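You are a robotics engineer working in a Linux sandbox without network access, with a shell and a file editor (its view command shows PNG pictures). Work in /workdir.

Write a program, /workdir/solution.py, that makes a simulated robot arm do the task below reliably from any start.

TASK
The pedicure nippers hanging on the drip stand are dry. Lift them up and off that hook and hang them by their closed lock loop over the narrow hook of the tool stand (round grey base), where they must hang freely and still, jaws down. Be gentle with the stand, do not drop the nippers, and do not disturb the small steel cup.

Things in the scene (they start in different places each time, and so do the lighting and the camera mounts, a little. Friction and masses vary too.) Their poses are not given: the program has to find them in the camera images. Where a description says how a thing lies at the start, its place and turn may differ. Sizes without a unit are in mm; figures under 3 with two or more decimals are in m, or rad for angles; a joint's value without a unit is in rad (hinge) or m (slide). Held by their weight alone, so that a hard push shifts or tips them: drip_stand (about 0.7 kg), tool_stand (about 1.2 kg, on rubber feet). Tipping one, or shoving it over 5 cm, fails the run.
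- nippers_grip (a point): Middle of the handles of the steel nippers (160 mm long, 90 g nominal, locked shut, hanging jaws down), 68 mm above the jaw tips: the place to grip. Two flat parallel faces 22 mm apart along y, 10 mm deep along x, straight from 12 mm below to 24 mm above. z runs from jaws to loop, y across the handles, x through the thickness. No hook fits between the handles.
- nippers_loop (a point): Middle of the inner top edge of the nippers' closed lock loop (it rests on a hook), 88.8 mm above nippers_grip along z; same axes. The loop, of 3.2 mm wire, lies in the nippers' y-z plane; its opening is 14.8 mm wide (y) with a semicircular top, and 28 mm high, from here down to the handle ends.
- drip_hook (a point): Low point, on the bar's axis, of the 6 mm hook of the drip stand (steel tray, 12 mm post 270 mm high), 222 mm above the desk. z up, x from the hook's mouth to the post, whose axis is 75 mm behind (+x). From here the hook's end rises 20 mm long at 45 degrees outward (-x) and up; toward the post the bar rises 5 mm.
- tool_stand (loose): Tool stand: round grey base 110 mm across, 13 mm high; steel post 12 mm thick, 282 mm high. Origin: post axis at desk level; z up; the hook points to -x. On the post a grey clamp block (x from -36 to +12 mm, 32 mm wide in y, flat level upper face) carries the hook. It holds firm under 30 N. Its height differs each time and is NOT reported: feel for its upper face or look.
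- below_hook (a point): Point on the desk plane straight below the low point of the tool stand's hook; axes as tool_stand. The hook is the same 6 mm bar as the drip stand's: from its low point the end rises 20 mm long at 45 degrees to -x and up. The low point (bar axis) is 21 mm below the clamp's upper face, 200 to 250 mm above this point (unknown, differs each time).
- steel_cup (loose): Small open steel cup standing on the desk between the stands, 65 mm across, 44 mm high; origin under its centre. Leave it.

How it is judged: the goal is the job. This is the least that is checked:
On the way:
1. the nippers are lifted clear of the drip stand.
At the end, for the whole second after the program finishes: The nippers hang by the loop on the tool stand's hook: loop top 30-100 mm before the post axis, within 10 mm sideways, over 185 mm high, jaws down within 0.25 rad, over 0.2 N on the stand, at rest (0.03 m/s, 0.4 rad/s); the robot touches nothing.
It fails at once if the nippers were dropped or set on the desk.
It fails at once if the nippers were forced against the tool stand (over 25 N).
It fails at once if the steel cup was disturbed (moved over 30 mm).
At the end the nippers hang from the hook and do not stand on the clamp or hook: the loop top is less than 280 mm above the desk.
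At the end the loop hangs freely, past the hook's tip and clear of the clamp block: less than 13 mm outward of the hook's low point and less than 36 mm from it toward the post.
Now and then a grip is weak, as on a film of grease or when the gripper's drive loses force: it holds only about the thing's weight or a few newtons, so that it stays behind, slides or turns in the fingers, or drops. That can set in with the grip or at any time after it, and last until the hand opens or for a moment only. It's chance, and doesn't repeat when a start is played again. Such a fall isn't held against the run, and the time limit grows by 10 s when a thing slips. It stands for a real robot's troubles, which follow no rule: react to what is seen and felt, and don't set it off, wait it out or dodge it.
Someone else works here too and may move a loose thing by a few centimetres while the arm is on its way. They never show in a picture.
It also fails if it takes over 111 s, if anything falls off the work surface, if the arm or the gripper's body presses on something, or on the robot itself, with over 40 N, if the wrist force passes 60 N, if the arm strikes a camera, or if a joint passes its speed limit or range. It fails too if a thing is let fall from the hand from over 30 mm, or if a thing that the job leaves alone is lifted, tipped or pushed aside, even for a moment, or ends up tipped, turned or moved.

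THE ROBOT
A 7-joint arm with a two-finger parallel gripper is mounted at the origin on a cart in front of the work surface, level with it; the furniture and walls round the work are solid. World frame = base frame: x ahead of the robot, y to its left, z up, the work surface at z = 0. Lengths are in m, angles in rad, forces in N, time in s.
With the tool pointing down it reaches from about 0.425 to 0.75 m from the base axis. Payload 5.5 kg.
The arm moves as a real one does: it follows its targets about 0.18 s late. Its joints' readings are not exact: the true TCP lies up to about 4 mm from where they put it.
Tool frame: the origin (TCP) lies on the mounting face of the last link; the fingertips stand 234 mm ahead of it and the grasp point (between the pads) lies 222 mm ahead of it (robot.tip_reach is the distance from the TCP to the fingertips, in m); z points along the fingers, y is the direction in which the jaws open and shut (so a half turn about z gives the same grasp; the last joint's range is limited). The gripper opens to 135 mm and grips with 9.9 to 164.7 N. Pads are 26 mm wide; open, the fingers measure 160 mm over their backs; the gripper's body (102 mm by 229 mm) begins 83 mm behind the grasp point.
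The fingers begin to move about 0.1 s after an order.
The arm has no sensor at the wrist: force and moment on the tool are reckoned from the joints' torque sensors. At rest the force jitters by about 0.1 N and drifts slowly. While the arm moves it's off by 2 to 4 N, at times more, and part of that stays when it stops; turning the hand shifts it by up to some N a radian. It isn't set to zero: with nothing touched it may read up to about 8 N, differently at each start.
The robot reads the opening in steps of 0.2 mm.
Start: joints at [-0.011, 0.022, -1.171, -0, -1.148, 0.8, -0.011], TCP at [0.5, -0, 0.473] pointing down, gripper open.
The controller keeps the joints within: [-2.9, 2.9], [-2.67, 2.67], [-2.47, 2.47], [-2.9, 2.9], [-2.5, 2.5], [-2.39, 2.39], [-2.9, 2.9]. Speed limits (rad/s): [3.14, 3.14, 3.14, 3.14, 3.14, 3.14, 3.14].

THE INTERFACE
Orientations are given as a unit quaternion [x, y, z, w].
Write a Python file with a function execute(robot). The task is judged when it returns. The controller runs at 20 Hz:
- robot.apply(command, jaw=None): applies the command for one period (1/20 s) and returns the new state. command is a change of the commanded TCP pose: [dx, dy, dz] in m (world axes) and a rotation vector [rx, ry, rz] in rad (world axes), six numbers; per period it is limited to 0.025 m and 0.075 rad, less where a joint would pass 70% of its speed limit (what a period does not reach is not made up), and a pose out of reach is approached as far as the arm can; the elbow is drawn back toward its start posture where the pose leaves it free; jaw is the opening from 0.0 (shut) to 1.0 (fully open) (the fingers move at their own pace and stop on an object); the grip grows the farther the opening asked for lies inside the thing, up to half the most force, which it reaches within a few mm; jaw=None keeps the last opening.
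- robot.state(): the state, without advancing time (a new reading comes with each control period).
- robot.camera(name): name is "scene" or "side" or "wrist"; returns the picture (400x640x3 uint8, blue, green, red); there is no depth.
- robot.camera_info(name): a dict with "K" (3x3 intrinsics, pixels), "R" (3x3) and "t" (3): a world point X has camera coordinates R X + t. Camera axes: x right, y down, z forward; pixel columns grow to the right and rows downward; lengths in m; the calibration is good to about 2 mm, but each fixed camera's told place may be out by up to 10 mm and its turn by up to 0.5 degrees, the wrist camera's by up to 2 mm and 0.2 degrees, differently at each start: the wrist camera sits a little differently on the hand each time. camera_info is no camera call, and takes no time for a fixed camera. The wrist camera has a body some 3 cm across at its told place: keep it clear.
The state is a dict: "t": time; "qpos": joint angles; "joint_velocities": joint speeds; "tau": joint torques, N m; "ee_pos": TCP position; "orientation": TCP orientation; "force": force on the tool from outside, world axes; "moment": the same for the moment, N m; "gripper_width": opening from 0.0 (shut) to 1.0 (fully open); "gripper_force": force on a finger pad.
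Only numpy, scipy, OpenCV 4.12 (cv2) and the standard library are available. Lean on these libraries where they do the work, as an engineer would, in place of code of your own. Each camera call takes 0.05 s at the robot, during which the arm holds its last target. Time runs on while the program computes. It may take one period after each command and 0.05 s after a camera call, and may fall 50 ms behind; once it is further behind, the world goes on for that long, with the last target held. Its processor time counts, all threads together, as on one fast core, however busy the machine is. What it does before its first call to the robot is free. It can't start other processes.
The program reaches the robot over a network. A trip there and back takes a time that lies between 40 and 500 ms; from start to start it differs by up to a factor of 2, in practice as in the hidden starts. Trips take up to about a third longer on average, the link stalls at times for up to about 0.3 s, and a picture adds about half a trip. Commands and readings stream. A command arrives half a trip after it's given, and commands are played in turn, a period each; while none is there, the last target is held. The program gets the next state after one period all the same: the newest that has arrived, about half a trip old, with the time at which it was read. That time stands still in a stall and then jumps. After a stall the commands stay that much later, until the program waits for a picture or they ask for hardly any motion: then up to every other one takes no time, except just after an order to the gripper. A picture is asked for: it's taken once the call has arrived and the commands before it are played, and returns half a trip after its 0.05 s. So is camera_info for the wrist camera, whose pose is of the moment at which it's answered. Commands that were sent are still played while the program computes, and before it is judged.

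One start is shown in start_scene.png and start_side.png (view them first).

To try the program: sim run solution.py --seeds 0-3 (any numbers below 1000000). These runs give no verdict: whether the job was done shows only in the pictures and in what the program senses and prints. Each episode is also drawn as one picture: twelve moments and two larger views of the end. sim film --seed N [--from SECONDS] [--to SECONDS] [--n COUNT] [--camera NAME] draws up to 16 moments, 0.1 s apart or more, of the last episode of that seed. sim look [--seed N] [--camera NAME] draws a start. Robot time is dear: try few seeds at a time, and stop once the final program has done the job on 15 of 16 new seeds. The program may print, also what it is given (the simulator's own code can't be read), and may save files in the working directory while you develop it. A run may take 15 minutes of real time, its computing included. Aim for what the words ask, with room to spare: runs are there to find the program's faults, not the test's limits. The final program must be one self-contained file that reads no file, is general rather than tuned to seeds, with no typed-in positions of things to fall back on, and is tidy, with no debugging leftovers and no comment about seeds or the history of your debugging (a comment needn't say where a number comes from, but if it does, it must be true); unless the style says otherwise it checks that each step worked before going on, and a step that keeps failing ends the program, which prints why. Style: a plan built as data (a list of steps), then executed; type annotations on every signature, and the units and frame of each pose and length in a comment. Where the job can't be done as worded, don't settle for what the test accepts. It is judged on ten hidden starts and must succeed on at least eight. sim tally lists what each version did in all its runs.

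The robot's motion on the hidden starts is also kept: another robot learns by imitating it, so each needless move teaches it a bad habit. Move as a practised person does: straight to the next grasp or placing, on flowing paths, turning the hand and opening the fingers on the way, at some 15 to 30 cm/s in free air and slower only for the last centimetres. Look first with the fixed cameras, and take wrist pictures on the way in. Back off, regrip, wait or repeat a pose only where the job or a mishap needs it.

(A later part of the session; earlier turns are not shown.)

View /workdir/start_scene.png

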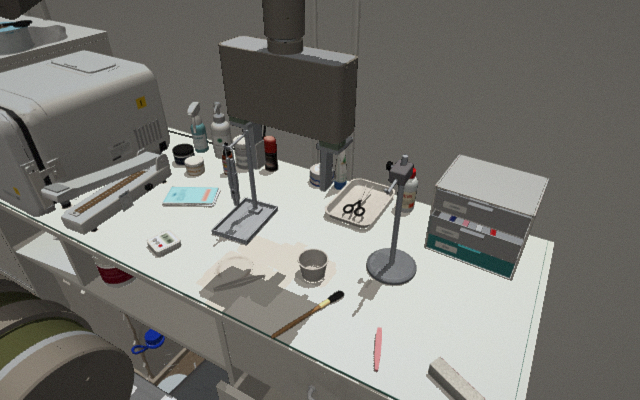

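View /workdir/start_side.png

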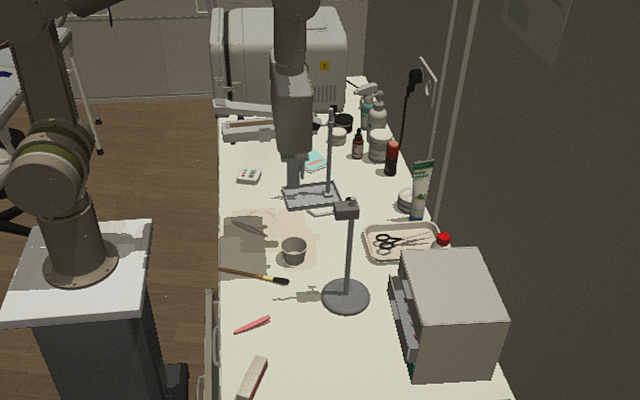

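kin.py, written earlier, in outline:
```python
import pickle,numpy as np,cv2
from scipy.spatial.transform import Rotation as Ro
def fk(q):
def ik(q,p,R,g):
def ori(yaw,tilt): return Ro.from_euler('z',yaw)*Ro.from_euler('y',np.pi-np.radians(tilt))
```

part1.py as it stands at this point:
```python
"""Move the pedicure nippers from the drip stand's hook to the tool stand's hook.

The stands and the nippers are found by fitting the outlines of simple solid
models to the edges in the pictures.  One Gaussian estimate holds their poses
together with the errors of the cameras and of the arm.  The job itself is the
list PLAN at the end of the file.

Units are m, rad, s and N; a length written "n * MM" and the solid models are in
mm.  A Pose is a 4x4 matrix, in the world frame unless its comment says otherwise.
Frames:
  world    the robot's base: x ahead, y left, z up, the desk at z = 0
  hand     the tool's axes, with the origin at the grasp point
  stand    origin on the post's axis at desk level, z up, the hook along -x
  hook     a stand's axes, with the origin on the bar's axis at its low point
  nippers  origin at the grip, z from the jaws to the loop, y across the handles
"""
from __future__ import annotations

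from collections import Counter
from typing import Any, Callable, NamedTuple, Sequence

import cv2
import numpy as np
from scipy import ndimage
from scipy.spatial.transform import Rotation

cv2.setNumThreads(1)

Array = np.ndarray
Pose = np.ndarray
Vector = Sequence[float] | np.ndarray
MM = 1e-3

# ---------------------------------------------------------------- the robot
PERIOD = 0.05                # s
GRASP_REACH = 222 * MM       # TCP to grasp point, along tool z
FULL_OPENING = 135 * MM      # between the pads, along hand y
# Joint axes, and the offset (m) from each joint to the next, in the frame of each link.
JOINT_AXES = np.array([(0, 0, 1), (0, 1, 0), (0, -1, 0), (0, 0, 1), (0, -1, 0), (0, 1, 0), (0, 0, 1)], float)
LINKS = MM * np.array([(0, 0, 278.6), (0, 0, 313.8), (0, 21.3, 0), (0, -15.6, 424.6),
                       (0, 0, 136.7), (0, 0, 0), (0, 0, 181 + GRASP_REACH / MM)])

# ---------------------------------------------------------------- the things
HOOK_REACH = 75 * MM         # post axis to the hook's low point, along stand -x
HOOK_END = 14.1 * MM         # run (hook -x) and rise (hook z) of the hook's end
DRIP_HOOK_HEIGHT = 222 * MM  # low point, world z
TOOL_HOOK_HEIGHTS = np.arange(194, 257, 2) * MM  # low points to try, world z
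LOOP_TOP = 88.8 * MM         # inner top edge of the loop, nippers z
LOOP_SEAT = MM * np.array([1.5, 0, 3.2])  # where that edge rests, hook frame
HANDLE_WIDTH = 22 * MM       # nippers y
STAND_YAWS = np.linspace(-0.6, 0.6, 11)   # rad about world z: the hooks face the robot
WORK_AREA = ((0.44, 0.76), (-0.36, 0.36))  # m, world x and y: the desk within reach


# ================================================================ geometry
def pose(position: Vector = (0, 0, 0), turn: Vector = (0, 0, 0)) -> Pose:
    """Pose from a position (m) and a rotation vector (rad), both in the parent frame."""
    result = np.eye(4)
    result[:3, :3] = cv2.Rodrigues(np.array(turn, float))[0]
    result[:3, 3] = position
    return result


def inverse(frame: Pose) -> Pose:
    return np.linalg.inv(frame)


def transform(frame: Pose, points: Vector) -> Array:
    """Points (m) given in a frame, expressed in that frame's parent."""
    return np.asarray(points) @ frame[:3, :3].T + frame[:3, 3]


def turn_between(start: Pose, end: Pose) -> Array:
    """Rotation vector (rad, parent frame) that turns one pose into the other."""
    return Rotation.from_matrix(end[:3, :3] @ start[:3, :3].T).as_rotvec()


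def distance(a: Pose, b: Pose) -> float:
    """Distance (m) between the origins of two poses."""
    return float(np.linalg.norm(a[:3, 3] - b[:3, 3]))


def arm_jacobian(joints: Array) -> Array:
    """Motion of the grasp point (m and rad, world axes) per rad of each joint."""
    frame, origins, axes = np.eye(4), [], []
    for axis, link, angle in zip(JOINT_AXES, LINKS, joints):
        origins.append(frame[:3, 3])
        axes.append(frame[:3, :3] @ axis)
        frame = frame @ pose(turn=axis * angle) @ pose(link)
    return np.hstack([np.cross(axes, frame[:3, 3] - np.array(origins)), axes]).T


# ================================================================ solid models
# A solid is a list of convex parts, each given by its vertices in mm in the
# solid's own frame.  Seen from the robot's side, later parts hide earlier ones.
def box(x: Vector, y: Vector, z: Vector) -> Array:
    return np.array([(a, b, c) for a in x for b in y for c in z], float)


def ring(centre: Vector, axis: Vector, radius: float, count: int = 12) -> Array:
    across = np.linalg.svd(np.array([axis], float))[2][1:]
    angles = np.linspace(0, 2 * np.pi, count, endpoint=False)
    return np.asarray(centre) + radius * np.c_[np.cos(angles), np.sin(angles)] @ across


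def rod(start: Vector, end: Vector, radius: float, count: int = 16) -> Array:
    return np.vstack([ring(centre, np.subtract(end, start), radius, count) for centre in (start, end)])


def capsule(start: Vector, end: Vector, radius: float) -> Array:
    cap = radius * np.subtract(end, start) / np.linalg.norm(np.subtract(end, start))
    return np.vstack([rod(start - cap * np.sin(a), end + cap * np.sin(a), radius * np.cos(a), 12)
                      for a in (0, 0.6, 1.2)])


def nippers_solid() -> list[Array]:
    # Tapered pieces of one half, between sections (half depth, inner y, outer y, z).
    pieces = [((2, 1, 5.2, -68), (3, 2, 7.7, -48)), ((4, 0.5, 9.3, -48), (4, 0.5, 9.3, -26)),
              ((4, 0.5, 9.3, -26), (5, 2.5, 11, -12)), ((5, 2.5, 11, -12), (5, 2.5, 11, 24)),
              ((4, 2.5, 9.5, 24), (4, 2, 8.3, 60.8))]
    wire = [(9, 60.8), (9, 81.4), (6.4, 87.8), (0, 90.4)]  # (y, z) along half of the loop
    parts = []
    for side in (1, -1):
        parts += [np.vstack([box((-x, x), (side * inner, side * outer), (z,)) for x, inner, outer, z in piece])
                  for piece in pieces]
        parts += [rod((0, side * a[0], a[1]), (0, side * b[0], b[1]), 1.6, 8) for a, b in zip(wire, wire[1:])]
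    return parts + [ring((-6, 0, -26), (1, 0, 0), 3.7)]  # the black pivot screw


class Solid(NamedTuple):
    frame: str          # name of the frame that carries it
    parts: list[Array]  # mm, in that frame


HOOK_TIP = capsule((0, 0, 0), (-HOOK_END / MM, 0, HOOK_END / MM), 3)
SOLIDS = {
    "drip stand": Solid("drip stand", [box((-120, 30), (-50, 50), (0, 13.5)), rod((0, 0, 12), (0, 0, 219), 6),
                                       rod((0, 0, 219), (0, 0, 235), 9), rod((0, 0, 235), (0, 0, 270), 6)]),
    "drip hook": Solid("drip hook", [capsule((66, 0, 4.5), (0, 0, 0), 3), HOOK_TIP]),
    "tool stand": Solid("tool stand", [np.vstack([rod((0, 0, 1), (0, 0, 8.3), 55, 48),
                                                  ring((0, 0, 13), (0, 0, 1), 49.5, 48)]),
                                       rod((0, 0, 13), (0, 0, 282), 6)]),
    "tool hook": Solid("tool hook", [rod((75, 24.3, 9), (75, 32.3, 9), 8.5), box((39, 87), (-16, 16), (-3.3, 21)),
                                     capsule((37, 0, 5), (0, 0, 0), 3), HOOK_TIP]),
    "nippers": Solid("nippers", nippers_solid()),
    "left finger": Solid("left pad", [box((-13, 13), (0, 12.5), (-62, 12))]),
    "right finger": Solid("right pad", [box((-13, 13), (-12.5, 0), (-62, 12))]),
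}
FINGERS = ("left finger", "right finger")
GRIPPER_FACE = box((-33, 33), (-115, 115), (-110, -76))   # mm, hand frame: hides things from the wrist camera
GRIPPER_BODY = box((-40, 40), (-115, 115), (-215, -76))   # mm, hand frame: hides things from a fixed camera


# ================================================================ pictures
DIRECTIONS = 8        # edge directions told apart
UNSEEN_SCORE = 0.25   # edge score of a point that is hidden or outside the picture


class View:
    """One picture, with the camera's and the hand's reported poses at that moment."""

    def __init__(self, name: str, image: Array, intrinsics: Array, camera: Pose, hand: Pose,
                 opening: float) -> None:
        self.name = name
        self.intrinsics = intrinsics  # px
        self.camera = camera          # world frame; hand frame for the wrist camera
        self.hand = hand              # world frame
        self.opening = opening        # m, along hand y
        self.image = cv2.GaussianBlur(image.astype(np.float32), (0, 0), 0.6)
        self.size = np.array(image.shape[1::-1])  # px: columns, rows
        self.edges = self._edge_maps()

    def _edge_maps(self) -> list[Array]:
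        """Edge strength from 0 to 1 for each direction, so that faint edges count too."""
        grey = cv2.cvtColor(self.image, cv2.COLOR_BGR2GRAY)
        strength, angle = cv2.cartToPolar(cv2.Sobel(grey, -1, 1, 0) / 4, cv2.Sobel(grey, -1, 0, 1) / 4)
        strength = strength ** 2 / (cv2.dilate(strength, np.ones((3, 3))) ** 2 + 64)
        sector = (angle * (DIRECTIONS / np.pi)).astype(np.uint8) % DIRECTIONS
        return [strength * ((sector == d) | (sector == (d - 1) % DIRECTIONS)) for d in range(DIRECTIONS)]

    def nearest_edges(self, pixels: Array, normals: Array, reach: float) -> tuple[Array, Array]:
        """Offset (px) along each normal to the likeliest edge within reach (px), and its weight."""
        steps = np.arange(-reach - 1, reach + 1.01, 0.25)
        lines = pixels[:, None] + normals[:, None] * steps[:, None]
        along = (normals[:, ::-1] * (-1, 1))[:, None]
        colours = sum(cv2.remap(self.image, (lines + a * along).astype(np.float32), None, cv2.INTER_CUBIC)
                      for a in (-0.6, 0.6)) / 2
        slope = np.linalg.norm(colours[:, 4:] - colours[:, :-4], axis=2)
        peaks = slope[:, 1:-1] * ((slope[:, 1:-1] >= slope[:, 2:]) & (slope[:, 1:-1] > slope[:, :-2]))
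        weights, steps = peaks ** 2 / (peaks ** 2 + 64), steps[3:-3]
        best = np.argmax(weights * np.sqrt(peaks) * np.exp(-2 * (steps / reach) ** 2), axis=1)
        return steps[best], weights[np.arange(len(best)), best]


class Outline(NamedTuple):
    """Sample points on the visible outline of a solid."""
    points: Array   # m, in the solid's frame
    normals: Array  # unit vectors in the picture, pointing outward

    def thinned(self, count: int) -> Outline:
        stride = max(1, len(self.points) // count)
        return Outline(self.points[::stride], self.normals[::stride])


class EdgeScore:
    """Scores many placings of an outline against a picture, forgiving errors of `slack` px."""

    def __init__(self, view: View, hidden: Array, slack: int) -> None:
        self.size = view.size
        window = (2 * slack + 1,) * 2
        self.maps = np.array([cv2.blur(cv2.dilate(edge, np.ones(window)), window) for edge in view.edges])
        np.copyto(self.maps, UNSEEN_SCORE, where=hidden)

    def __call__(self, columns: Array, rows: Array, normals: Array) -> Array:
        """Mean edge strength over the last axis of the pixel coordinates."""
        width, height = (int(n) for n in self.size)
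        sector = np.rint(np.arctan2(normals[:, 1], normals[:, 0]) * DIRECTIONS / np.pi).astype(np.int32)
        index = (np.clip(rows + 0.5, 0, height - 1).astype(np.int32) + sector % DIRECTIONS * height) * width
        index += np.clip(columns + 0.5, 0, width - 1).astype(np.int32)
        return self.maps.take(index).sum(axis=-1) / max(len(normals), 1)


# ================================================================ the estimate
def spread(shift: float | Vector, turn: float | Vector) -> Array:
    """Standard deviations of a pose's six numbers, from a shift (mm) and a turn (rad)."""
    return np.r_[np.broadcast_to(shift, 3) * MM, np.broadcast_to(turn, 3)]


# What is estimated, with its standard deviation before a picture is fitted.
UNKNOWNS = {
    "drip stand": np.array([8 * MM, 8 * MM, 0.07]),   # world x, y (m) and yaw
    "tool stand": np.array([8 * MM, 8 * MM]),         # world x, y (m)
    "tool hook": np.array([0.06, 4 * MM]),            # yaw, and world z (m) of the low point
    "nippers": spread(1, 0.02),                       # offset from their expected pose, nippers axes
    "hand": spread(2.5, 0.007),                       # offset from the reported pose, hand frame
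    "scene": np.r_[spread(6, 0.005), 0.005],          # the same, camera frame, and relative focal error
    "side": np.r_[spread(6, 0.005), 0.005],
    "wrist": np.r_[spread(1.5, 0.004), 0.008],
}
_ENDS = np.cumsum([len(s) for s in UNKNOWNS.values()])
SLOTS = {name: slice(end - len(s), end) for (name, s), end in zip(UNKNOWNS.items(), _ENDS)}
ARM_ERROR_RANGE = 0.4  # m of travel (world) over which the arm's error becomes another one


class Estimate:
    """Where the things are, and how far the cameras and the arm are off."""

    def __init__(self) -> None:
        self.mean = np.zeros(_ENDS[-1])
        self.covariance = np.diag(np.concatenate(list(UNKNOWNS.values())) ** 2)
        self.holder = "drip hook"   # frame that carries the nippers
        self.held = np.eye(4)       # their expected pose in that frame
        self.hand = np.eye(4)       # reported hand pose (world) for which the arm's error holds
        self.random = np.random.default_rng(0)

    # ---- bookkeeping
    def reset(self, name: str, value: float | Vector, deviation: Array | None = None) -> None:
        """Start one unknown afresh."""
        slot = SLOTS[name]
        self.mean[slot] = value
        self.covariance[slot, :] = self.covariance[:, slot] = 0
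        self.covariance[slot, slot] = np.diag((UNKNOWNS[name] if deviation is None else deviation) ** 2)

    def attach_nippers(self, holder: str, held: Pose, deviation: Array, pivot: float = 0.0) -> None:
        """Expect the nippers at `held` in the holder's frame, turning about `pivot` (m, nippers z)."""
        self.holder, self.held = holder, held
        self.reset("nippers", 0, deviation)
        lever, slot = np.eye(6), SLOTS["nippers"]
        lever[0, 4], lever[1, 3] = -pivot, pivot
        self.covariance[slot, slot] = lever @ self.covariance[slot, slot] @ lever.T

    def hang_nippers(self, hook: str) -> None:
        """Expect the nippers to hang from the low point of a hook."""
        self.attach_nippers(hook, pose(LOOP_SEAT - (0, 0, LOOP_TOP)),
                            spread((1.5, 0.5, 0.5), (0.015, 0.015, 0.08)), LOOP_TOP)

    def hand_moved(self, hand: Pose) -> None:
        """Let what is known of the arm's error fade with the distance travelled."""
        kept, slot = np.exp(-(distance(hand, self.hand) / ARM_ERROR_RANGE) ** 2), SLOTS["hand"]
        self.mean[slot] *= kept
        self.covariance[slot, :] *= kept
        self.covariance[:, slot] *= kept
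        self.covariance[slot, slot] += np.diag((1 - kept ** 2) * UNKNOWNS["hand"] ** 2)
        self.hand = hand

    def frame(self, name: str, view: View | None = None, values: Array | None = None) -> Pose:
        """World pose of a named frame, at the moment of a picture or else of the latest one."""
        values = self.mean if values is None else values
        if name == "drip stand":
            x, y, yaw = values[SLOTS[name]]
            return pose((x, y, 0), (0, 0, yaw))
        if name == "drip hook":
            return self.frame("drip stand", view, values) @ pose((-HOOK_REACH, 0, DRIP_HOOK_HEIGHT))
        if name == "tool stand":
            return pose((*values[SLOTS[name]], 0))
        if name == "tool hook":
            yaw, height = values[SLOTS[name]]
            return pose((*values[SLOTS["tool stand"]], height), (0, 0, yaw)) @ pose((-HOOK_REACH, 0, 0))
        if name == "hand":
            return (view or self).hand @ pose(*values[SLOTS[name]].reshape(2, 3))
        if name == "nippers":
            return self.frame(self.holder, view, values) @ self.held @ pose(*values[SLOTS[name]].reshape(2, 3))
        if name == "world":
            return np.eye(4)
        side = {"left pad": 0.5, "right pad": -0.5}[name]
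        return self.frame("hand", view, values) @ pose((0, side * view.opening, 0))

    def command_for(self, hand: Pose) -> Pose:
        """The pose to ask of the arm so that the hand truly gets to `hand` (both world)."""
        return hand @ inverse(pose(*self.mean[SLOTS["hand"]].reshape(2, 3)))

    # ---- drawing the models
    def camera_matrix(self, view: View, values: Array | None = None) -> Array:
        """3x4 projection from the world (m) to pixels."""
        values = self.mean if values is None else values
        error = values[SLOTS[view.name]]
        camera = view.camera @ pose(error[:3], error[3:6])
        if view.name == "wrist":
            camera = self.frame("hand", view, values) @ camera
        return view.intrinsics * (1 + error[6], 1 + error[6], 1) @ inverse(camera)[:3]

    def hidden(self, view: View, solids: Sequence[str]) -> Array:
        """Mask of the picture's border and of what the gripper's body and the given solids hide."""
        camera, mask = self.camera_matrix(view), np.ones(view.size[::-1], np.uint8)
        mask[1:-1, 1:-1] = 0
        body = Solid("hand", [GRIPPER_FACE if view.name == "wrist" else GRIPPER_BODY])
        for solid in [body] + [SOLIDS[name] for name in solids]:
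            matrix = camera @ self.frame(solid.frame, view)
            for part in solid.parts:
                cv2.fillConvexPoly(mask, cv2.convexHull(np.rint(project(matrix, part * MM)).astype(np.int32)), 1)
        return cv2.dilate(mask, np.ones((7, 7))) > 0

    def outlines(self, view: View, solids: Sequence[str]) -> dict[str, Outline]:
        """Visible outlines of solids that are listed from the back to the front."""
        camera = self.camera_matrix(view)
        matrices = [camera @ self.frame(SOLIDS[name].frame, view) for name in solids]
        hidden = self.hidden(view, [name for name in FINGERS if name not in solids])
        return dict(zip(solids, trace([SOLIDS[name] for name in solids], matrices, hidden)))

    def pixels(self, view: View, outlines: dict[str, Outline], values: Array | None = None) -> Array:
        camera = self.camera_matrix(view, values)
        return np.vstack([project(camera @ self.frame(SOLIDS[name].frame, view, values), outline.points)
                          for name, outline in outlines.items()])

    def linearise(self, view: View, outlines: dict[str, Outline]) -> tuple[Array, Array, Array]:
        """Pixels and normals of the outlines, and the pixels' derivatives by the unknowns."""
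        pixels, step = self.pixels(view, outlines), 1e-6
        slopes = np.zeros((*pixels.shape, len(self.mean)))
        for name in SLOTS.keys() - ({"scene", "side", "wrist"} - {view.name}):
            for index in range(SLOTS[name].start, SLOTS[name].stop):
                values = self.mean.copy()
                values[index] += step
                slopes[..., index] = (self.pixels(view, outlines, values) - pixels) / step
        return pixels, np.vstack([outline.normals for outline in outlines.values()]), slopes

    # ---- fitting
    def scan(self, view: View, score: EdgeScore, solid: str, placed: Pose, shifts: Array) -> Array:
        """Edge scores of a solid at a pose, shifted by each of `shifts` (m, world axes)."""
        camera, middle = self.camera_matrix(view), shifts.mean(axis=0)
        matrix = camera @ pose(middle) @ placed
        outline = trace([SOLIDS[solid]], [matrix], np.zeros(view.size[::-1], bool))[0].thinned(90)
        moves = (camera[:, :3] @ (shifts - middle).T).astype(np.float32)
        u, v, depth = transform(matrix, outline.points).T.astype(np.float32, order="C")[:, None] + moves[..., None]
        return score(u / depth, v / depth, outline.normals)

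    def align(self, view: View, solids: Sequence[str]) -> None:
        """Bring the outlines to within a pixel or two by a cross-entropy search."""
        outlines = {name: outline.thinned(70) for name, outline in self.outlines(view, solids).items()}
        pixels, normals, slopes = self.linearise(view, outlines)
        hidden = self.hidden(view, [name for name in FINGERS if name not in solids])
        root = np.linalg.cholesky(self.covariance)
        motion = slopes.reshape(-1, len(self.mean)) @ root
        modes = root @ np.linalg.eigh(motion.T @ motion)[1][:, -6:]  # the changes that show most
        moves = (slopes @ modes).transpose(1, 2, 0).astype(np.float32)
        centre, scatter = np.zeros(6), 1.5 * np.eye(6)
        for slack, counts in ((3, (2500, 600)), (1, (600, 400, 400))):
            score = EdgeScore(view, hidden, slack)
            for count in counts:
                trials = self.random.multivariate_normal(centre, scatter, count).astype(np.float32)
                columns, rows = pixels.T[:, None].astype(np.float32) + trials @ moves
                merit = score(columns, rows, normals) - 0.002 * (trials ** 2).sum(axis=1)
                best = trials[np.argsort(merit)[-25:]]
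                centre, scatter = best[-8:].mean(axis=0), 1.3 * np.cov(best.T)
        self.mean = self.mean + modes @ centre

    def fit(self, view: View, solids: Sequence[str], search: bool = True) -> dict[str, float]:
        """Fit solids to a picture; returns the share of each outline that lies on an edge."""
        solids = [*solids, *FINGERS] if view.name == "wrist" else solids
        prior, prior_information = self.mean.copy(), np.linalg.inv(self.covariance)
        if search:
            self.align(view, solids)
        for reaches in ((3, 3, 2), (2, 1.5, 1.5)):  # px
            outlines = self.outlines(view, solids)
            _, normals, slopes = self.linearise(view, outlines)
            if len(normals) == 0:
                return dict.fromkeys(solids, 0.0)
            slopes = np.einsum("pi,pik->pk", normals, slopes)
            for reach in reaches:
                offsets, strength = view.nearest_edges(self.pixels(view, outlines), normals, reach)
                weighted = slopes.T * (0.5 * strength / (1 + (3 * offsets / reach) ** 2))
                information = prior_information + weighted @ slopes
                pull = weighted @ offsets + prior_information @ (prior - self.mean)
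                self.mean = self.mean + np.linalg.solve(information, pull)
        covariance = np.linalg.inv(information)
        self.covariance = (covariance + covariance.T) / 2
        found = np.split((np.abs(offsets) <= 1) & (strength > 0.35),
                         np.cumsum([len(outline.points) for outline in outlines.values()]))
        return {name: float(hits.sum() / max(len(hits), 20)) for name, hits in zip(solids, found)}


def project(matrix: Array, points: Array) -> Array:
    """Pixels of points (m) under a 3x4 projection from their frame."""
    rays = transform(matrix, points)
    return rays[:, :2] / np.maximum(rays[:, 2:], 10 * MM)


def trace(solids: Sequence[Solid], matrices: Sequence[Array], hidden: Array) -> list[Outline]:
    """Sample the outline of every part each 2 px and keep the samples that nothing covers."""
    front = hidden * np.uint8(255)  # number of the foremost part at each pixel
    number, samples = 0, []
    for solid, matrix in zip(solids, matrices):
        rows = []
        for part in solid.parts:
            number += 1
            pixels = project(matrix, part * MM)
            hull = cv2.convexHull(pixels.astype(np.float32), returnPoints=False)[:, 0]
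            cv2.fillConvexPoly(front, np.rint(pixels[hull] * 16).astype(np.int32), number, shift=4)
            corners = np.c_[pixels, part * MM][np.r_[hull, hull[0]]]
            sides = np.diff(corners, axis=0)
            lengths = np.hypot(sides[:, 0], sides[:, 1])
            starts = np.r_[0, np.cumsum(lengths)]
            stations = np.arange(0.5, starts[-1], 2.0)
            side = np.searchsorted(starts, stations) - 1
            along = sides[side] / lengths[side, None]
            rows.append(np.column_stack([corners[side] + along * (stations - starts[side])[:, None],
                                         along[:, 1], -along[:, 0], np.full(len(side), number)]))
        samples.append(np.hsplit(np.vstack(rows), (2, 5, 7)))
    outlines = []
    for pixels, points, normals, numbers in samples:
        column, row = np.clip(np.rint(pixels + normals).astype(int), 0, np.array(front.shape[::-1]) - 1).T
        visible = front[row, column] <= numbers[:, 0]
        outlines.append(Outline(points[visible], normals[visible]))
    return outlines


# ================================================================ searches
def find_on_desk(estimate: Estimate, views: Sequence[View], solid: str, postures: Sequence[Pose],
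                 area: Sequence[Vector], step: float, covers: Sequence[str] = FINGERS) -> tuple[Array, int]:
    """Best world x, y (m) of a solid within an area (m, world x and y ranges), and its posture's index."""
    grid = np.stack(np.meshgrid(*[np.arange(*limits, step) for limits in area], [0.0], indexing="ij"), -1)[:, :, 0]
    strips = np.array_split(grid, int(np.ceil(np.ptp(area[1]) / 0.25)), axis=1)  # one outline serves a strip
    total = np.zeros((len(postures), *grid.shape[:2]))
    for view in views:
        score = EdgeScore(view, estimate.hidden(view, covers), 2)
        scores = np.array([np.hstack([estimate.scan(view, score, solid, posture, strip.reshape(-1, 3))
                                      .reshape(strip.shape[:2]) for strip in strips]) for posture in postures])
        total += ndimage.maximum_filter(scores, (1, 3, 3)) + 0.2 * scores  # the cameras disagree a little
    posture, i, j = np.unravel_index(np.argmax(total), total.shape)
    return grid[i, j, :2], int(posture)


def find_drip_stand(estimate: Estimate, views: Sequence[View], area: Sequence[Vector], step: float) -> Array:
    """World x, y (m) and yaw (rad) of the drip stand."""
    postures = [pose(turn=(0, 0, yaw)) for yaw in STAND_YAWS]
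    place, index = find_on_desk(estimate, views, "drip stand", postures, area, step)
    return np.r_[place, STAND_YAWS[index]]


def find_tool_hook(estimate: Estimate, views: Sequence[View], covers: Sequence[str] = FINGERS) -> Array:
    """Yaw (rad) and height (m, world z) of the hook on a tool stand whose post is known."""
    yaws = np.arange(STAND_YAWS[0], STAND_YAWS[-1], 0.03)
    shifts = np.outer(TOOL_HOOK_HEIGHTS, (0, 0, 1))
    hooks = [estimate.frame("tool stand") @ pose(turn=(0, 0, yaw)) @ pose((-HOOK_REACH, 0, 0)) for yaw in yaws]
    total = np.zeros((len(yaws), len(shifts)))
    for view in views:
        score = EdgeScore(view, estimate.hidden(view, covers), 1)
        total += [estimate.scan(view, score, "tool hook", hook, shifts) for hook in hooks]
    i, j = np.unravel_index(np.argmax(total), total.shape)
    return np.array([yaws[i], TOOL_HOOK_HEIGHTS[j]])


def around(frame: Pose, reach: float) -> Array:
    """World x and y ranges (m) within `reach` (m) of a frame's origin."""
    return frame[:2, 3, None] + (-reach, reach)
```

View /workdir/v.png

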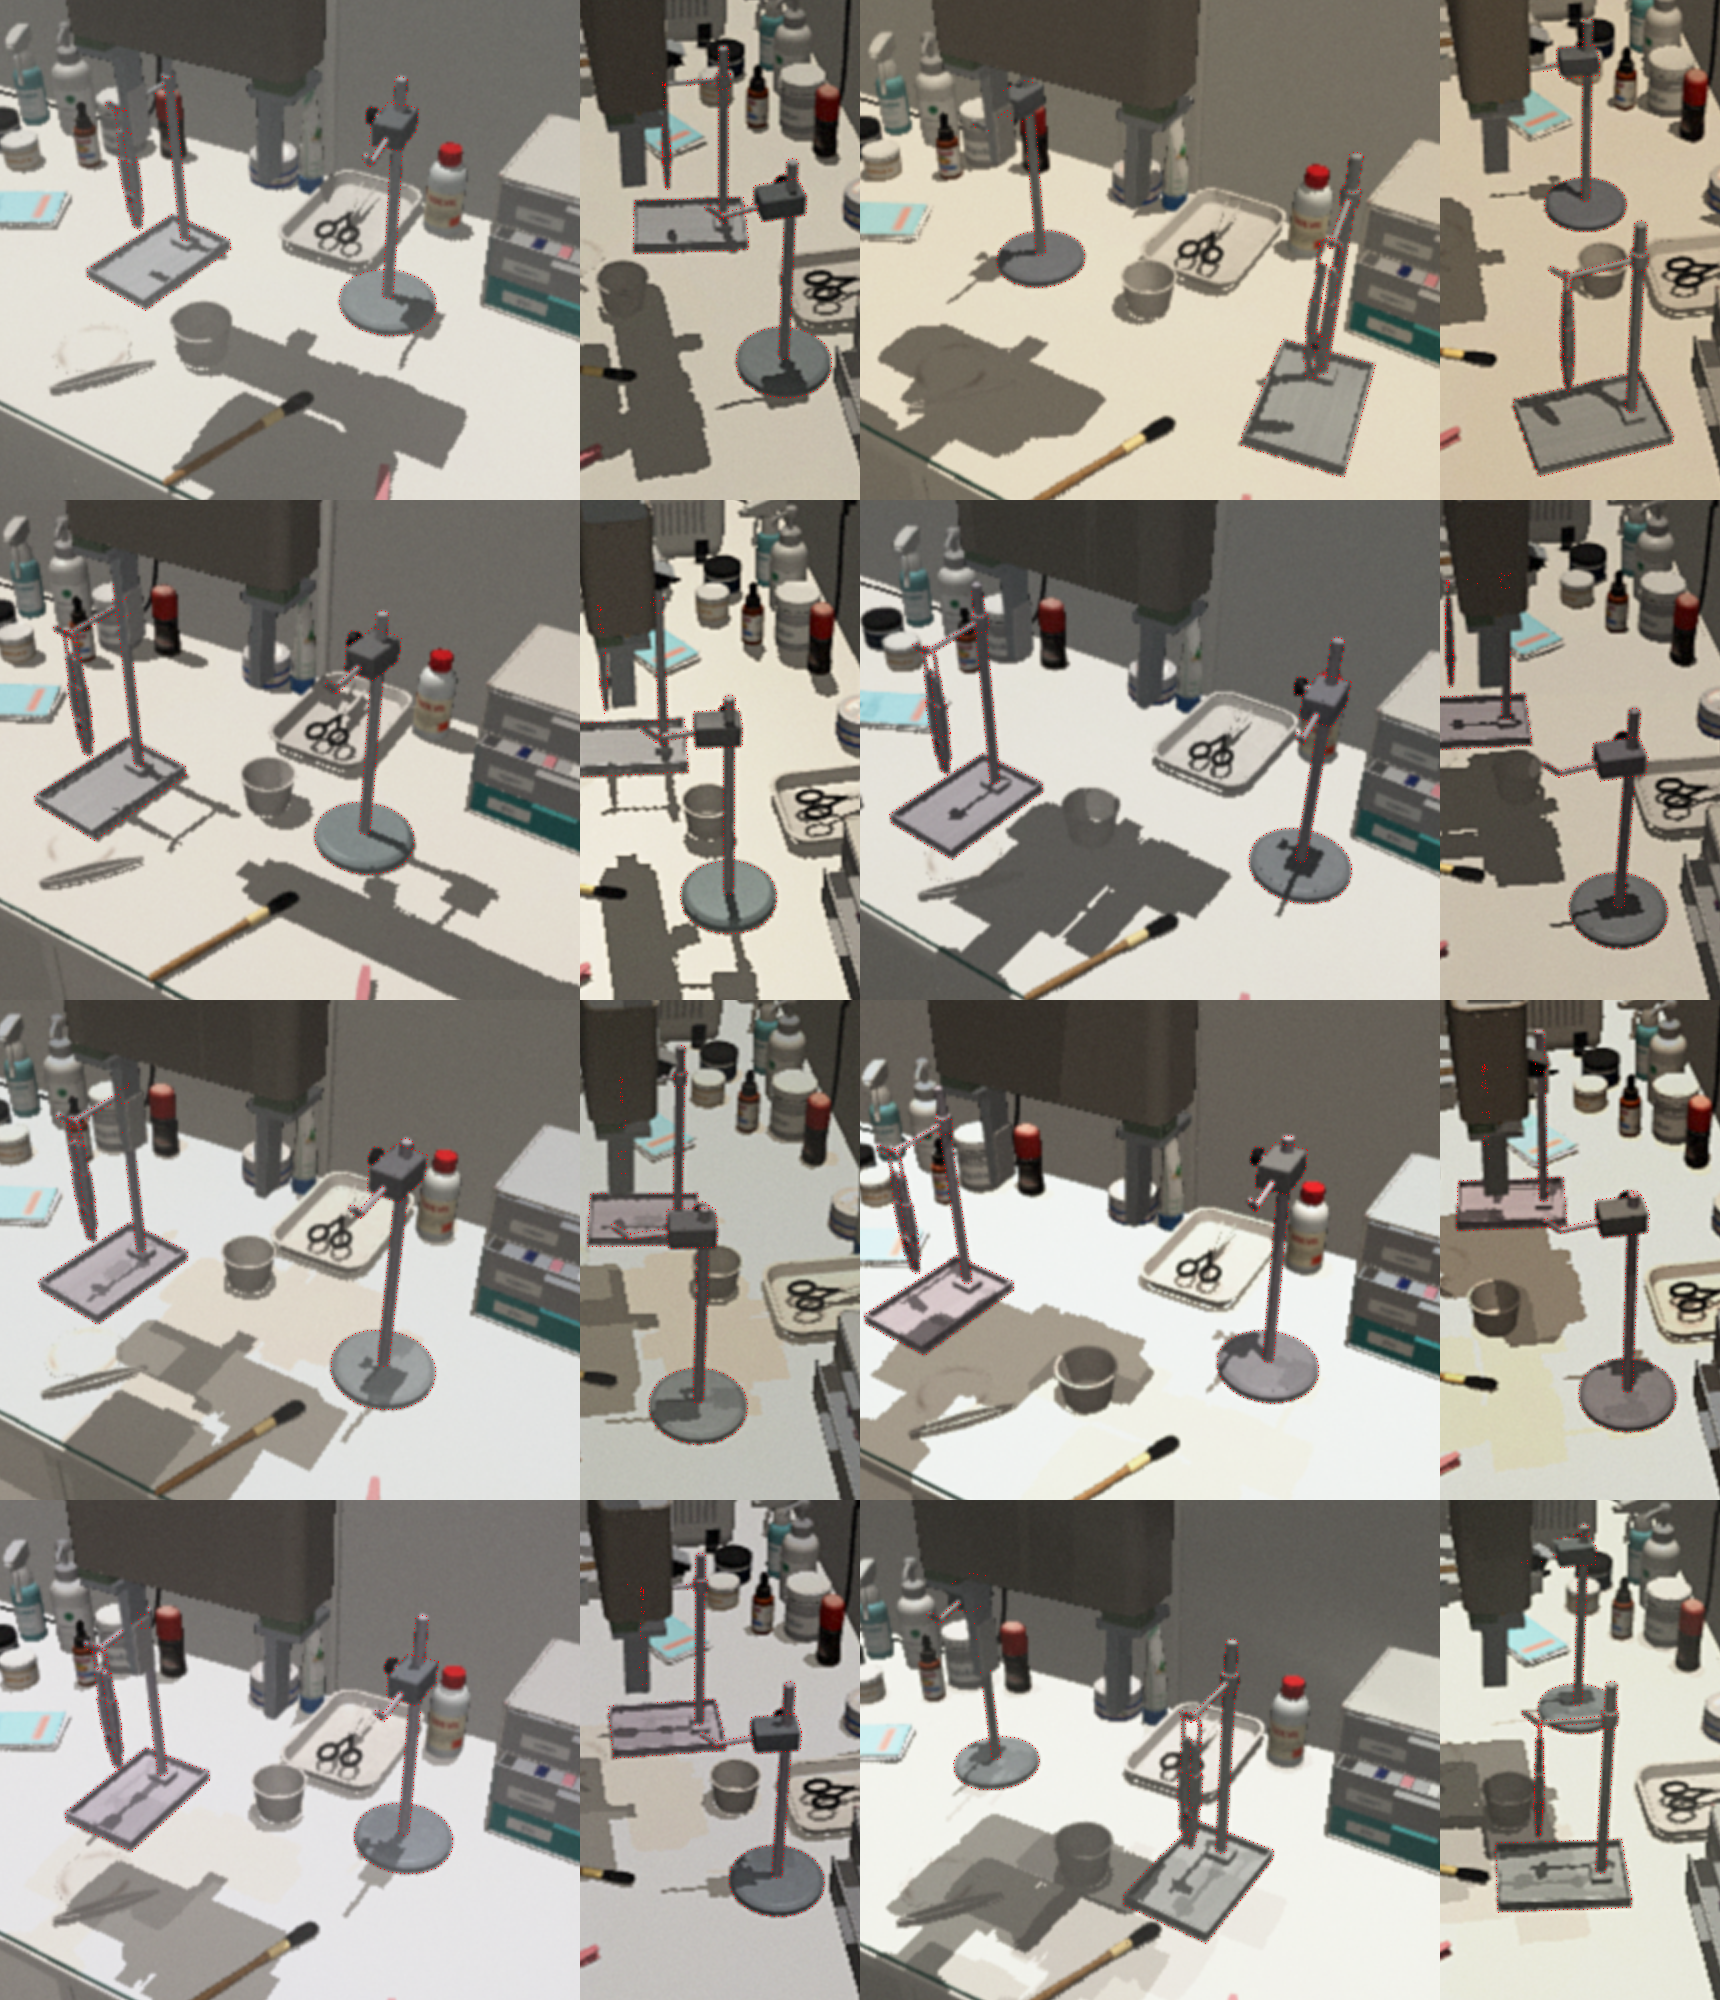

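```bash
cd /workdir; python3 - <<'E'
s=open('part1.py').read()
s=s.replace("    front = hidden * np.uint8(255)  # number","    front = np.zeros(hidden.shape, np.uint8)  # number").replace("    outlines = []\n    for pixels, points","    front[hidden] = 255\n    outlines = []\n    for pixels, points")
open('part1.py','w').write(s)
E
cat > part2.py <<'E'

# ================================================================ the arm
FREE_SPEED, NEAR_SPEED, HOOK_SPEED = 0.25, 0.10, 0.04  # m/s of the grasp point
TURN_SPEED = 0.8       # rad/s of the hand
JOINT_SPEED = 1.6      # rad/s
JAW_SPEED = 0.07       # m/s of the opening
BLEND = np.hanning(10)[1:-1]  # smooths a path over this many periods
SETTLE_PERIODS = 6     # for the arm to catch up with its target


class StepFailed(Exception):
    """A step did not work; `resume` names the step to go on from, if not the usual one."""

    def __init__(self, why: str, resume: str | None = None) -> None:
        super().__init__(why)
        self.resume = resume


class Leg(NamedTuple):
    """One stretch of a motion."""
    goal: Pose                 # hand, world frame
    speed: float               # m/s
    via: Array | None = None   # m, world frame: a point that the path bends toward


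class Arm:
    """Smooth motions and pictures, on top of the robot's stream of commands."""

    def __init__(self, robot: Any) -> None:
        self.robot = robot
        self.target = self.hand()      # commanded hand pose, world frame
        self.jaw = FULL_OPENING        # commanded opening, m
        self.cameras = {}              # name: intrinsics (px), pose as in View.camera
        for name in ("scene", "side", "wrist"):
            info = robot.camera_info(name)
            camera = inverse(pose(info["t"], Rotation.from_matrix(info["R"]).as_rotvec()))
            self.cameras[name] = np.array(info["K"]), inverse(self.hand()) @ camera if name == "wrist" else camera

    def hand(self) -> Pose:
        """Reported pose of the hand, world frame."""
        state = self.robot.state()
        return pose(state["ee_pos"], Rotation.from_quat(state["orientation"]).as_rotvec()) @ pose((0, 0, GRASP_REACH))

    def opening(self) -> float:
        """Gap between the pads (m, along hand y)."""
        return self.robot.state()["gripper_width"] * FULL_OPENING

    def picture(self, name: str) -> View:
        image = self.robot.camera(name)
        return View(name, image, *self.cameras[name], self.hand(), self.opening())

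    def send(self, target: Pose, opening: float | None = None) -> dict[str, Any]:
        """Command a hand pose (world) for one period, moving the jaws toward an opening (m)."""
        if opening is not None:
            self.jaw += np.clip(opening - self.jaw, -JAW_SPEED * PERIOD, JAW_SPEED * PERIOD)
        shift = transform(target, (0, 0, -GRASP_REACH)) - transform(self.target, (0, 0, -GRASP_REACH))
        command, self.target = np.r_[shift, turn_between(self.target, target)], target
        return self.robot.apply(command, jaw=float(np.clip(self.jaw / FULL_OPENING, 0, 1)))

    def set_jaws(self, opening: float) -> None:
        """Bring the order to the jaws to an opening (m), with the hand at rest."""
        while abs(self.jaw - opening) > 1e-6:
            self.send(self.target, opening)

    def wait_for(self, condition: Callable[[dict[str, Any]], bool], timeout: float) -> bool:
        """Hold still until the state meets a condition, for at most `timeout` s."""
        return any(condition(self.send(self.target)) for _ in range(round(timeout / PERIOD)))

    def path(self, legs: Sequence[Leg]) -> list[Pose]:
        """Hand poses (world), one per period, through the legs without a stop."""
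        def at(row: Array) -> Pose:
            return pose(row[:3], row[3:]) @ pose(-self.target[:3, 3]) @ self.target

        joints = np.array(self.robot.state()["qpos"])
        rows, times = [np.r_[self.target[:3, 3], 0, 0, 0]], [0.0]  # position (m) and turn so far (rad)
        for leg in legs:
            start, end = rows[-1], np.r_[leg.goal[:3, 3], turn_between(self.target, leg.goal)]
            bend = (start + end) / 2
            if leg.via is not None:
                bend[:3] = leg.via
            for u in np.linspace(0, 1, 4 + int(np.linalg.norm((end - start)[:3]) / (8 * MM)))[1:]:
                row = (1 - u) ** 2 * start + 2 * u * (1 - u) * bend + u ** 2 * end
                change = row - rows[-1]
                swing = np.linalg.lstsq(arm_jacobian(joints), change, rcond=0.005)[0]
                joints = joints + swing
                rows.append(row)
                times.append(times[-1] + max(np.linalg.norm(change[:3]) / leg.speed, 1e-6,
                                             np.linalg.norm(change[3:]) / TURN_SPEED,
                                             np.abs(swing).max() / JOINT_SPEED))
        ticks = np.arange(PERIOD, times[-1] + PERIOD, PERIOD)
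        samples = np.column_stack([np.interp(ticks, times, column) for column in np.array(rows).T])
        samples = np.vstack([[rows[0]] * (len(BLEND) // 2), samples, [rows[-1]] * (len(BLEND) // 2)])
        return [at(row) for row in ndimage.convolve1d(samples, BLEND / BLEND.sum(), axis=0, mode="nearest")]

    def move(self, legs: Sequence[Leg], opening: float | None = None, force_limit: float = 20.0) -> bool:
        """Travel the legs; if the force changes by over `force_limit` (N), back off and return False."""
        resting, path = np.array(self.robot.state()["force"]), self.path(legs)
        for count, target in enumerate(path + [path[-1]] * SETTLE_PERIODS):
            if np.linalg.norm(self.send(target, opening)["force"] - resting) > force_limit:
                way_back = path[:count + 1][:-16:-1]
                for earlier in way_back + [way_back[-1]] * SETTLE_PERIODS:
                    self.send(earlier)
                return False
        return True

E
cat > part3.py <<'E'

# ================================================================ the job
GRIP_TILT = np.radians(45)    # of the fingers, from straight down toward the stand
SIGHT_TILT = np.radians(36)
APPROACH_OPENING = 64 * MM
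SQUEEZE_OPENING = 14 * MM
DRIP_SOLIDS = ("drip stand", "drip hook", "nippers")
TOOL_SOLIDS = ("tool stand", "tool hook", "nippers")
IN_HAND = (*FINGERS, "nippers")
LOOP_RAISED = MM * np.array([1.5, 0, 12.5])
LOOP_AT_TIP = MM * np.array([-15, 0, 29])
LOOP_OUTSIDE = MM * np.array([-34, 0, 29])
LOOP_LOWERED = LOOP_SEAT + (0, 0, 1.5 * MM)


def tilted(position, tilt):
    return pose(position, (0, np.pi - tilt, 0))


class Job:
    def __init__(self, robot):
        self.arm = Arm(robot)
        self.estimate = Estimate()

    def look(self, name="wrist"):
        view = self.arm.picture(name)
        self.estimate.hand_moved(view.hand)
        return view

    def move(self, legs, opening=None, force_limit=20.0):
        if not self.arm.move([leg._replace(goal=self.estimate.command_for(leg.goal)) for leg in legs], opening, force_limit):
            raise StepFailed("the hand met resistance")

    def in_hand(self):
        return inverse(self.estimate.frame("hand")) @ self.estimate.frame("nippers")

    def hand_for(self, hook, loop):
        return self.estimate.frame(hook) @ pose(loop - (0, 0, LOOP_TOP)) @ inverse(self.in_hand())


def execute(robot):
    job = Job(robot); e = job.estimate; arm = job.arm
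    V = [job.look("scene"), job.look("side")]
    a = find_drip_stand(e, V, WORK_AREA, .007); e.reset('drip stand', a); e.hang_nippers('drip hook')
    b = find_on_desk(e, V, 'tool stand', [pose()], WORK_AREA, .006)[0]; e.reset('tool stand', b)
    order = [*DRIP_SOLIDS, 'tool stand'] if a[1] > b[1] else ['tool stand', *DRIP_SOLIDS]
    for v in V: e.fit(v, order)
    e.reset('tool hook', find_tool_hook(e, V))
    hook = e.frame("drip hook")
    goal = hook @ tilted((-.06, 0, -.025), SIGHT_TILT)
    here = arm.target[:3, 3]
    job.move([Leg(goal, FREE_SPEED, np.r_[min(goal[0, 3], here[0]), (goal[1, 3] + here[1]) / 2, here[2]])], APPROACH_OPENING)
    e.fit(job.look(), DRIP_SOLIDS)
    nip = e.frame("nippers")
    job.move([Leg(nip @ tilted((-.025, 0, .015), GRIP_TILT), FREE_SPEED), Leg(nip @ tilted((0, 0, 0), GRIP_TILT), NEAR_SPEED)], .040)
    arm.set_jaws(SQUEEZE_OPENING)
    arm.wait_for(lambda s: s["gripper_force"] > 30, 1.5)
    e.hand_moved(arm.hand())
    h = job.in_hand()
    e.attach_nippers("hand", pose(h[:3, 3] * (1, 0, 1), (0, np.arctan2(h[0, 2], h[2, 2]), 0)), spread((1.2, .2, 1.2), (.003, .015, .003)))
    job.move([Leg(job.hand_for("drip hook", LOOP_RAISED), HOOK_SPEED)])
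    e.fit(job.look(), DRIP_SOLIDS)
    drip, tool = e.frame("drip hook"), e.frame("tool hook")
    side = np.sign(drip[1, 3] - tool[1, 3])
    out = job.hand_for("drip hook", LOOP_OUTSIDE)
    goal = job.hand_for("tool hook", np.array([-.04, side * .12 + .015, .115]))
    job.move([Leg(job.hand_for("drip hook", LOOP_AT_TIP), HOOK_SPEED), Leg(out, NEAR_SPEED), Leg(goal, FREE_SPEED, np.r_[out[0, 3] - .005, (out[1, 3] + goal[1, 3]) / 2, goal[2, 3]])])
    v = job.look()
    e.reset("tool stand", find_on_desk(e, [v], "tool stand", [pose()], around(e.frame("tool stand"), .07), .003, IN_HAND)[0])
    e.fit(v, ("tool stand", "nippers"))
    e.reset("tool hook", find_tool_hook(e, [v], IN_HAND))
    e.fit(v, TOOL_SOLIDS, False)
    goal = job.hand_for("tool hook", LOOP_OUTSIDE); here = arm.target
    job.move([Leg(goal, FREE_SPEED, np.r_[goal[0, 3] - .015, (here[1, 3] + 3 * goal[1, 3]) / 4, (here[2, 3] + goal[2, 3]) / 2])])
    e.fit(job.look(), TOOL_SOLIDS)
    job.look("side")
    job.move([Leg(job.hand_for("tool hook", p), HOOK_SPEED) for p in (LOOP_AT_TIP, LOOP_RAISED, LOOP_LOWERED)], force_limit=10)
    e.fit(job.look(), TOOL_SOLIDS)
    job.look("side")
    arm.set_jaws(.034)
    arm.wait_for(lambda s: s["gripper_width"] * FULL_OPENING > .025, 1.5)
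    e.hang_nippers("tool hook")
    job.move([Leg(e.frame("tool hook") @ tilted((-.06, 0, -.04), SIGHT_TILT), FREE_SPEED)], APPROACH_OPENING)
    e.fit(job.look(), TOOL_SOLIDS)
E
cat > tail.py <<'E'

# ---- development recorder
import pickle,time,traceback
np.set_printoptions(suppress=True,precision=1,linewidth=200)
_execute=execute;_fit=Estimate.fit;REC={'fits':[],'log':[],'pics':[]}
def _logfit(self,view,solids,*a,**k):
    m0,c0=self.mean.copy(),self.covariance.copy()
    hk='tool hook' if 'tool stand' in solids and view.name=='wrist' else 'drip hook'
    rel=lambda:transform(inverse(self.frame(hk))@self.frame('nippers'),(0,0,LOOP_TOP))*1e3
    r0=rel();r=_fit(self,view,solids,*a,**k)
    REC['fits'].append(dict(pic=view.idx,solids=list(solids),m0=m0,c0=c0,mean=self.mean.copy(),cov=self.covariance.copy(),holder=self.holder,held=self.held,hand=self.hand))
    if view.name=='wrist' or VERBOSE: print('%.1f'%view.t,view.name,self.holder,' '.join('%.2f'%v for v in r.values()),'loop',r0,'->',rel(),'nip',self.mean[SLOTS['nippers']]*1e3,*(['st',self.mean[:7]*1e3,'hand',self.mean[SLOTS['hand']]*1e3,'cam',self.mean[SLOTS[view.name]]*1e3] if VERBOSE else [self.mean[3:7]*1e3]))
    return r
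Estimate.fit=_logfit;_pic=Arm.picture
def _logpic(self,name):
    v=_pic(self,name);v.idx=len(REC['pics']);v.t=self.robot.state()['t'];REC['pics'].append(dict(args=(name,self.robot.im,v.intrinsics,v.camera,v.hand,v.opening),state=self.robot.state(),target=self.target));return v
Arm.picture=_logpic
class Rec:
    def __init__(s,r): s.r=r;s.state=r.state;s.camera_info=r.camera_info
    def camera(s,n): s.im=s.r.camera(n);return s.im
    def apply(s,c,jaw=None):
        st=s.r.apply(c,jaw=FAULT(s,jaw));REC['log'].append((st,c,jaw));return st
VERBOSE=False
FAULT=lambda s,jaw:jaw
def execute(robot):
    try: _execute(Rec(robot))
    except Exception: print(traceback.format_exc())
    finally:
        n='d/r_%d.pkl'%(time.time_ns()%10**12);pickle.dump(REC,open(n,'wb'));print('SAVED',n)
E
cat > go.sh <<'E'
#!/bin/bash
# go.sh seeds [extra python]
cat part1.py part2.py part3.py > solution.py; (cat solution.py tail.py; echo "$2") > dev.py
sim run dev.py --seeds $1 > last.log; cat last.log >> all.log
awk '/^seed [0-9]+:/{s=$2+0} /SAVED/{system("mv " $2 " d/r" s ".pkl")}' last.log; grep -v SAVED last.log
E
chmod +x go.sh; python3 -c "
from part1 import *; import kin
q=np.array([.5,-.8,-2,.4,-1,.3,.6]);p,R,J,_=kin.fk(q);J2=arm_jacobian(q);J[:3]+=np.cross(J[3:].T,R[:,2]*.222).T;print(abs(J-J2).max())"; ./go.sh 0-1 VERBOSE=True
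```

```text
8.540336539875071e-05
seed 0: ran (19.16 s, 0.8 s of it while the program computed)
  peaks (forces smoothed over 0.04 s; joint_speed as a share of its limit): {'wrist_N': 5.39, 'joint_speed': 0.51}
  printed:
    0.7 scene drip hook 0.97 0.30 0.71 0.91 loop [1.5 0.  3.2] -> [ 1.6 -0.   3.2] nip [ 0.  -0.  -0.   0.1  0.6 -9. ] st [ 637.3  141.6 -146.2  652.1 -131.8    0.     0. ] hand [0. 0. 0. 0. 0. 0.] cam [-2.   1.6 -0.2  0.2  1.4 -4.3 -0.2]
    1.1 side drip hook 0.94 0.80 1.00 0.95 loop [ 1.6 -0.   3.2] -> [ 1.7 -0.   3.2] nip [ 0.2  0.1 -0.   1.  -0.1 -4.3] st [ 637.1  142.9 -146.2  652.6 -130.     0.     0. ] hand [0. 0. 0. 0. 0. 0.] cam [-0.3 -0.1 -3.9  0.6  3.6 -3.8 -3.8]
    3.5 wrist drip hook 0.94 0.00 0.75 0.86 0.88 loop [ 1.7 -0.   3.2] -> [1.8 0.1 3.4] nip [ 0.4  0.8  0.2  7.7 -0.5 12.3] st [ 641.7  144.4 -138.4  656.9 -129.    60.   228. ] hand [ 1.4 -0.6 -0.8 -5.7 -0.4  9.4] cam [ 0.2 -1.2  0.6  2.1  0.8  3.1 -1.2]
    7.1 wrist hand 0.81 0.00 0.61 0.54 0.85 loop [ 1.6  0.  13.2] -> [-1.1 -0.8 12.5] nip [-1.2 -0.1 -2.3  0.5 10.6 -0.2] st [ 643.4  144.6 -139.4  658.4 -128.9   60.   228. ] hand [ 1.1 -0.7 -2.7 -7.1  2.8  8.2] cam [ 0.1 -1.   0.1  2.3  1.2  2.6  1.8]
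    10.1 wrist hand 0.98 0.76 0.56 0.90 loop [-41.7 139.5 114.3] -> [-37.5 137.9 113.3] nip [-1.3 -0.1 -2.5  0.7 12.4 -0.5] st [ 643.5  144.6 -139.3  656.6 -131.7   60.   228. ] hand [ 1.3 -0.7 -1.4 -6.3  4.3  7.2] cam [ 0.1 -1.   0.3  2.8  1.7  2.6  2.3]
    10.1 wrist hand 0.98 0.89 0.77 0.59 0.93 loop [-33.3 141.2 113.3] -> [-35.1 139.3 112.5] nip [-1.2 -0.1 -2.6  0.8 12.6 -0.8] st [ 643.6  144.6 -139.   656.4 -131.6   74.6  228.5] hand [ 1.4 -0.7 -1.3 -6.4  4.5  7.4] cam [-0.  -1.   0.4  3.   2.1  2.4  2.2]
    12.1 wrist hand 0.90 0.00 0.71 0.57 0.93 loop [-33.6   0.3  30.5] -> [-30.   -0.8  34. ] nip [-1.3 -0.1 -2.6  1.  12.8 -1.1] st [ 643.   144.6 -142.7  654.3 -132.    67.6  229.2] hand [-3.  -1.3 -2.8 -1.3 -0.4  9.8] cam [ 0.1 -1.   0.6  2.9  1.5  2.8  0.5]
    15.0 wrist hand 0.89 0.00 0.63 0.55 0.93 loop [ 1.7 -0.3  5.6] -> [0.4 0.1 4.6] nip [-1.2 -0.1 -2.7  1.2 12.3 -1.3] st [ 643.2  144.4 -142.8  654.9 -132.2   68.3  228.8] hand [-1.7 -1.2 -2.1 -0.2 -2.3  9.7] cam [ 0.1 -1.   0.5  2.7  1.6  2.7  1.4]
    17.6 wrist tool hook 0.91 0.00 0.70 0.93 0.93 loop [1.5 0.  3.2] -> [1.5 0.1 3.2] nip [ -0.1   0.6  -0.    5.2   0.3 -25.8] st [ 643.7  144.3 -141.3  655.8 -132.1   70.   228.9] hand [-1.9 -0.8 -1.6 -4.2 -0.2  6.7] cam [-0.  -0.9  0.6  3.2  2.2  2.6  1.4]
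seed 1: ran (19.26 s, 0.8 s of it while the program computed)
  peaks (forces smoothed over 0.04 s; joint_speed as a share of its limit): {'wrist_N': 4.36, 'joint_speed': 0.49}
  printed:
    0.6 scene drip hook 0.99 0.96 1.00 0.75 loop [ 1.5 -0.   3.2] -> [ 1.8 -0.1  3.2] nip [ 0.3 -0.3  0.  -1.8 -0.6 -3.4] st [ 620.9 -229.4  137.2  640.1  148.7    0.     0. ] hand [0. 0. 0. 0. 0. 0.] cam [ 0.8 -0.8 -1.9 -0.1  2.5 -3.1 -1.5]
    1.0 side drip hook 0.93 0.99 0.88 0.92 loop [ 1.8 -0.1  3.2] -> [ 1.5 -0.1  3.2] nip [  0.2  -0.4   0.   -2.8  -1.9 -47.4] st [ 621.7 -229.4  135.5  640.9  148.8    0.     0. ] hand [0. 0. 0. 0. 0. 0.] cam [-1.4 -1.5 -1.7  2.7  1.4 -3.5 -1.4]
    3.5 wrist drip hook 0.99 0.00 0.64 0.91 0.85 loop [ 1.5 -0.1  3.2] -> [ 1.6 -0.   3.2] nip [  0.3  -0.1  -0.   -0.5  -2.  -33.5] st [ 618.7 -228.9  137.9  637.5  149.2   60.   220. ] hand [-1.9 -0.4 -0.5 -3.8 -3.8  4.3] cam [ 1.6 -0.9  0.2  0.2  2.9 -0.4  2. ]
    7.0 wrist hand 0.82 0.00 0.62 0.51 0.79 loop [ 1.7 -0.1 13.3] -> [ 2.3 -0.3 13.6] nip [ 0.1 -0.1  0.1 -0.5  1.2 -0.1] st [ 618.6 -228.8  138.6  637.3  149.2   60.   220. ] hand [-2.2 -0.5 -0.4 -2.5 -3.5  5.3] cam [ 1.6 -0.9  0.4  0.5  3.2  0.3  2.4]
    10.3 wrist hand 0.98 0.75 0.68 0.87 loop [ -48.9 -106.2  115.4] -> [ -46.3 -107.6  113.6] nip [ 0.1 -0.1  0.1 -0.9 -1.  -0.3] st [ 618.6 -228.8  138.3  643.4  151.9   60.   220. ] hand [-0.1 -0.4  1.1 -5.2  6.6  7.4] cam [ 1.5 -0.7  0.5  2.1  4.1  1.2  2.3]
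    10.3 wrist hand 0.98 0.95 0.74 0.68 0.90 loop [ -36.2 -118.   113.6] -> [ -36.7 -116.9  112.3] nip [ 0.1 -0.1  0.2 -1.1 -2.4 -0.6] st [ 618.6 -228.7  138.3  642.9  151.8  -21.5  221.2] hand [-0.  -0.3  1.2 -4.9  7.7  7.5] cam [ 1.4 -0.6  0.6  2.5  4.5  1.2  2.2]
    12.2 wrist hand 0.94 0.00 0.69 0.63 0.92 loop [-33.7   0.6  30.8] -> [-31.4   0.7  32.7] nip [ 0.  -0.2  0.2 -1.2 -2.7 -0.7] st [ 618.4 -228.4  139.8  641.5  152.6  -15.6  222. ] hand [-2.7 -0.2 -0.  -5.1  6.3  2.6] cam [ 1.2 -0.5  0.9  2.8  5.2  0.7  1.3]
    15.1 wrist hand 0.84 0.00 0.65 0.63 0.92 loop [1.6 0.2 5.6] -> [ 0.6 -1.   4.6] nip [-0.  -0.2  0.2 -1.  -3.2 -0.9] st [ 618.6 -228.2  141.   641.9  153.5  -12.9  221.4] hand [-1.2 -0.6  0.9 -8.2  3.9  0.5] cam [ 1.1 -0.5  0.9  2.6  6.1  0.1  1.8]
    17.7 wrist tool hook 0.96 0.00 0.70 0.95 0.88 loop [1.5 0.  3.2] -> [ 2.  -0.1  3.3] nip [  0.8  -0.1   0.1  -0.8  -3.4 -10.1] st [ 618.7 -228.2  140.2  642.1  153.3  -14.4  221.7] hand [-1.4 -0.8  1.  -4.3  4.8  1.6] cam [ 1.2 -0.5  0.8  3.   5.4  0.3  1.7]
seed 0 drawn, picture: /workdir/pics/film_18_0.png
seed 1 drawn, picture: /workdir/pics/film_18_1.png
2 run
```

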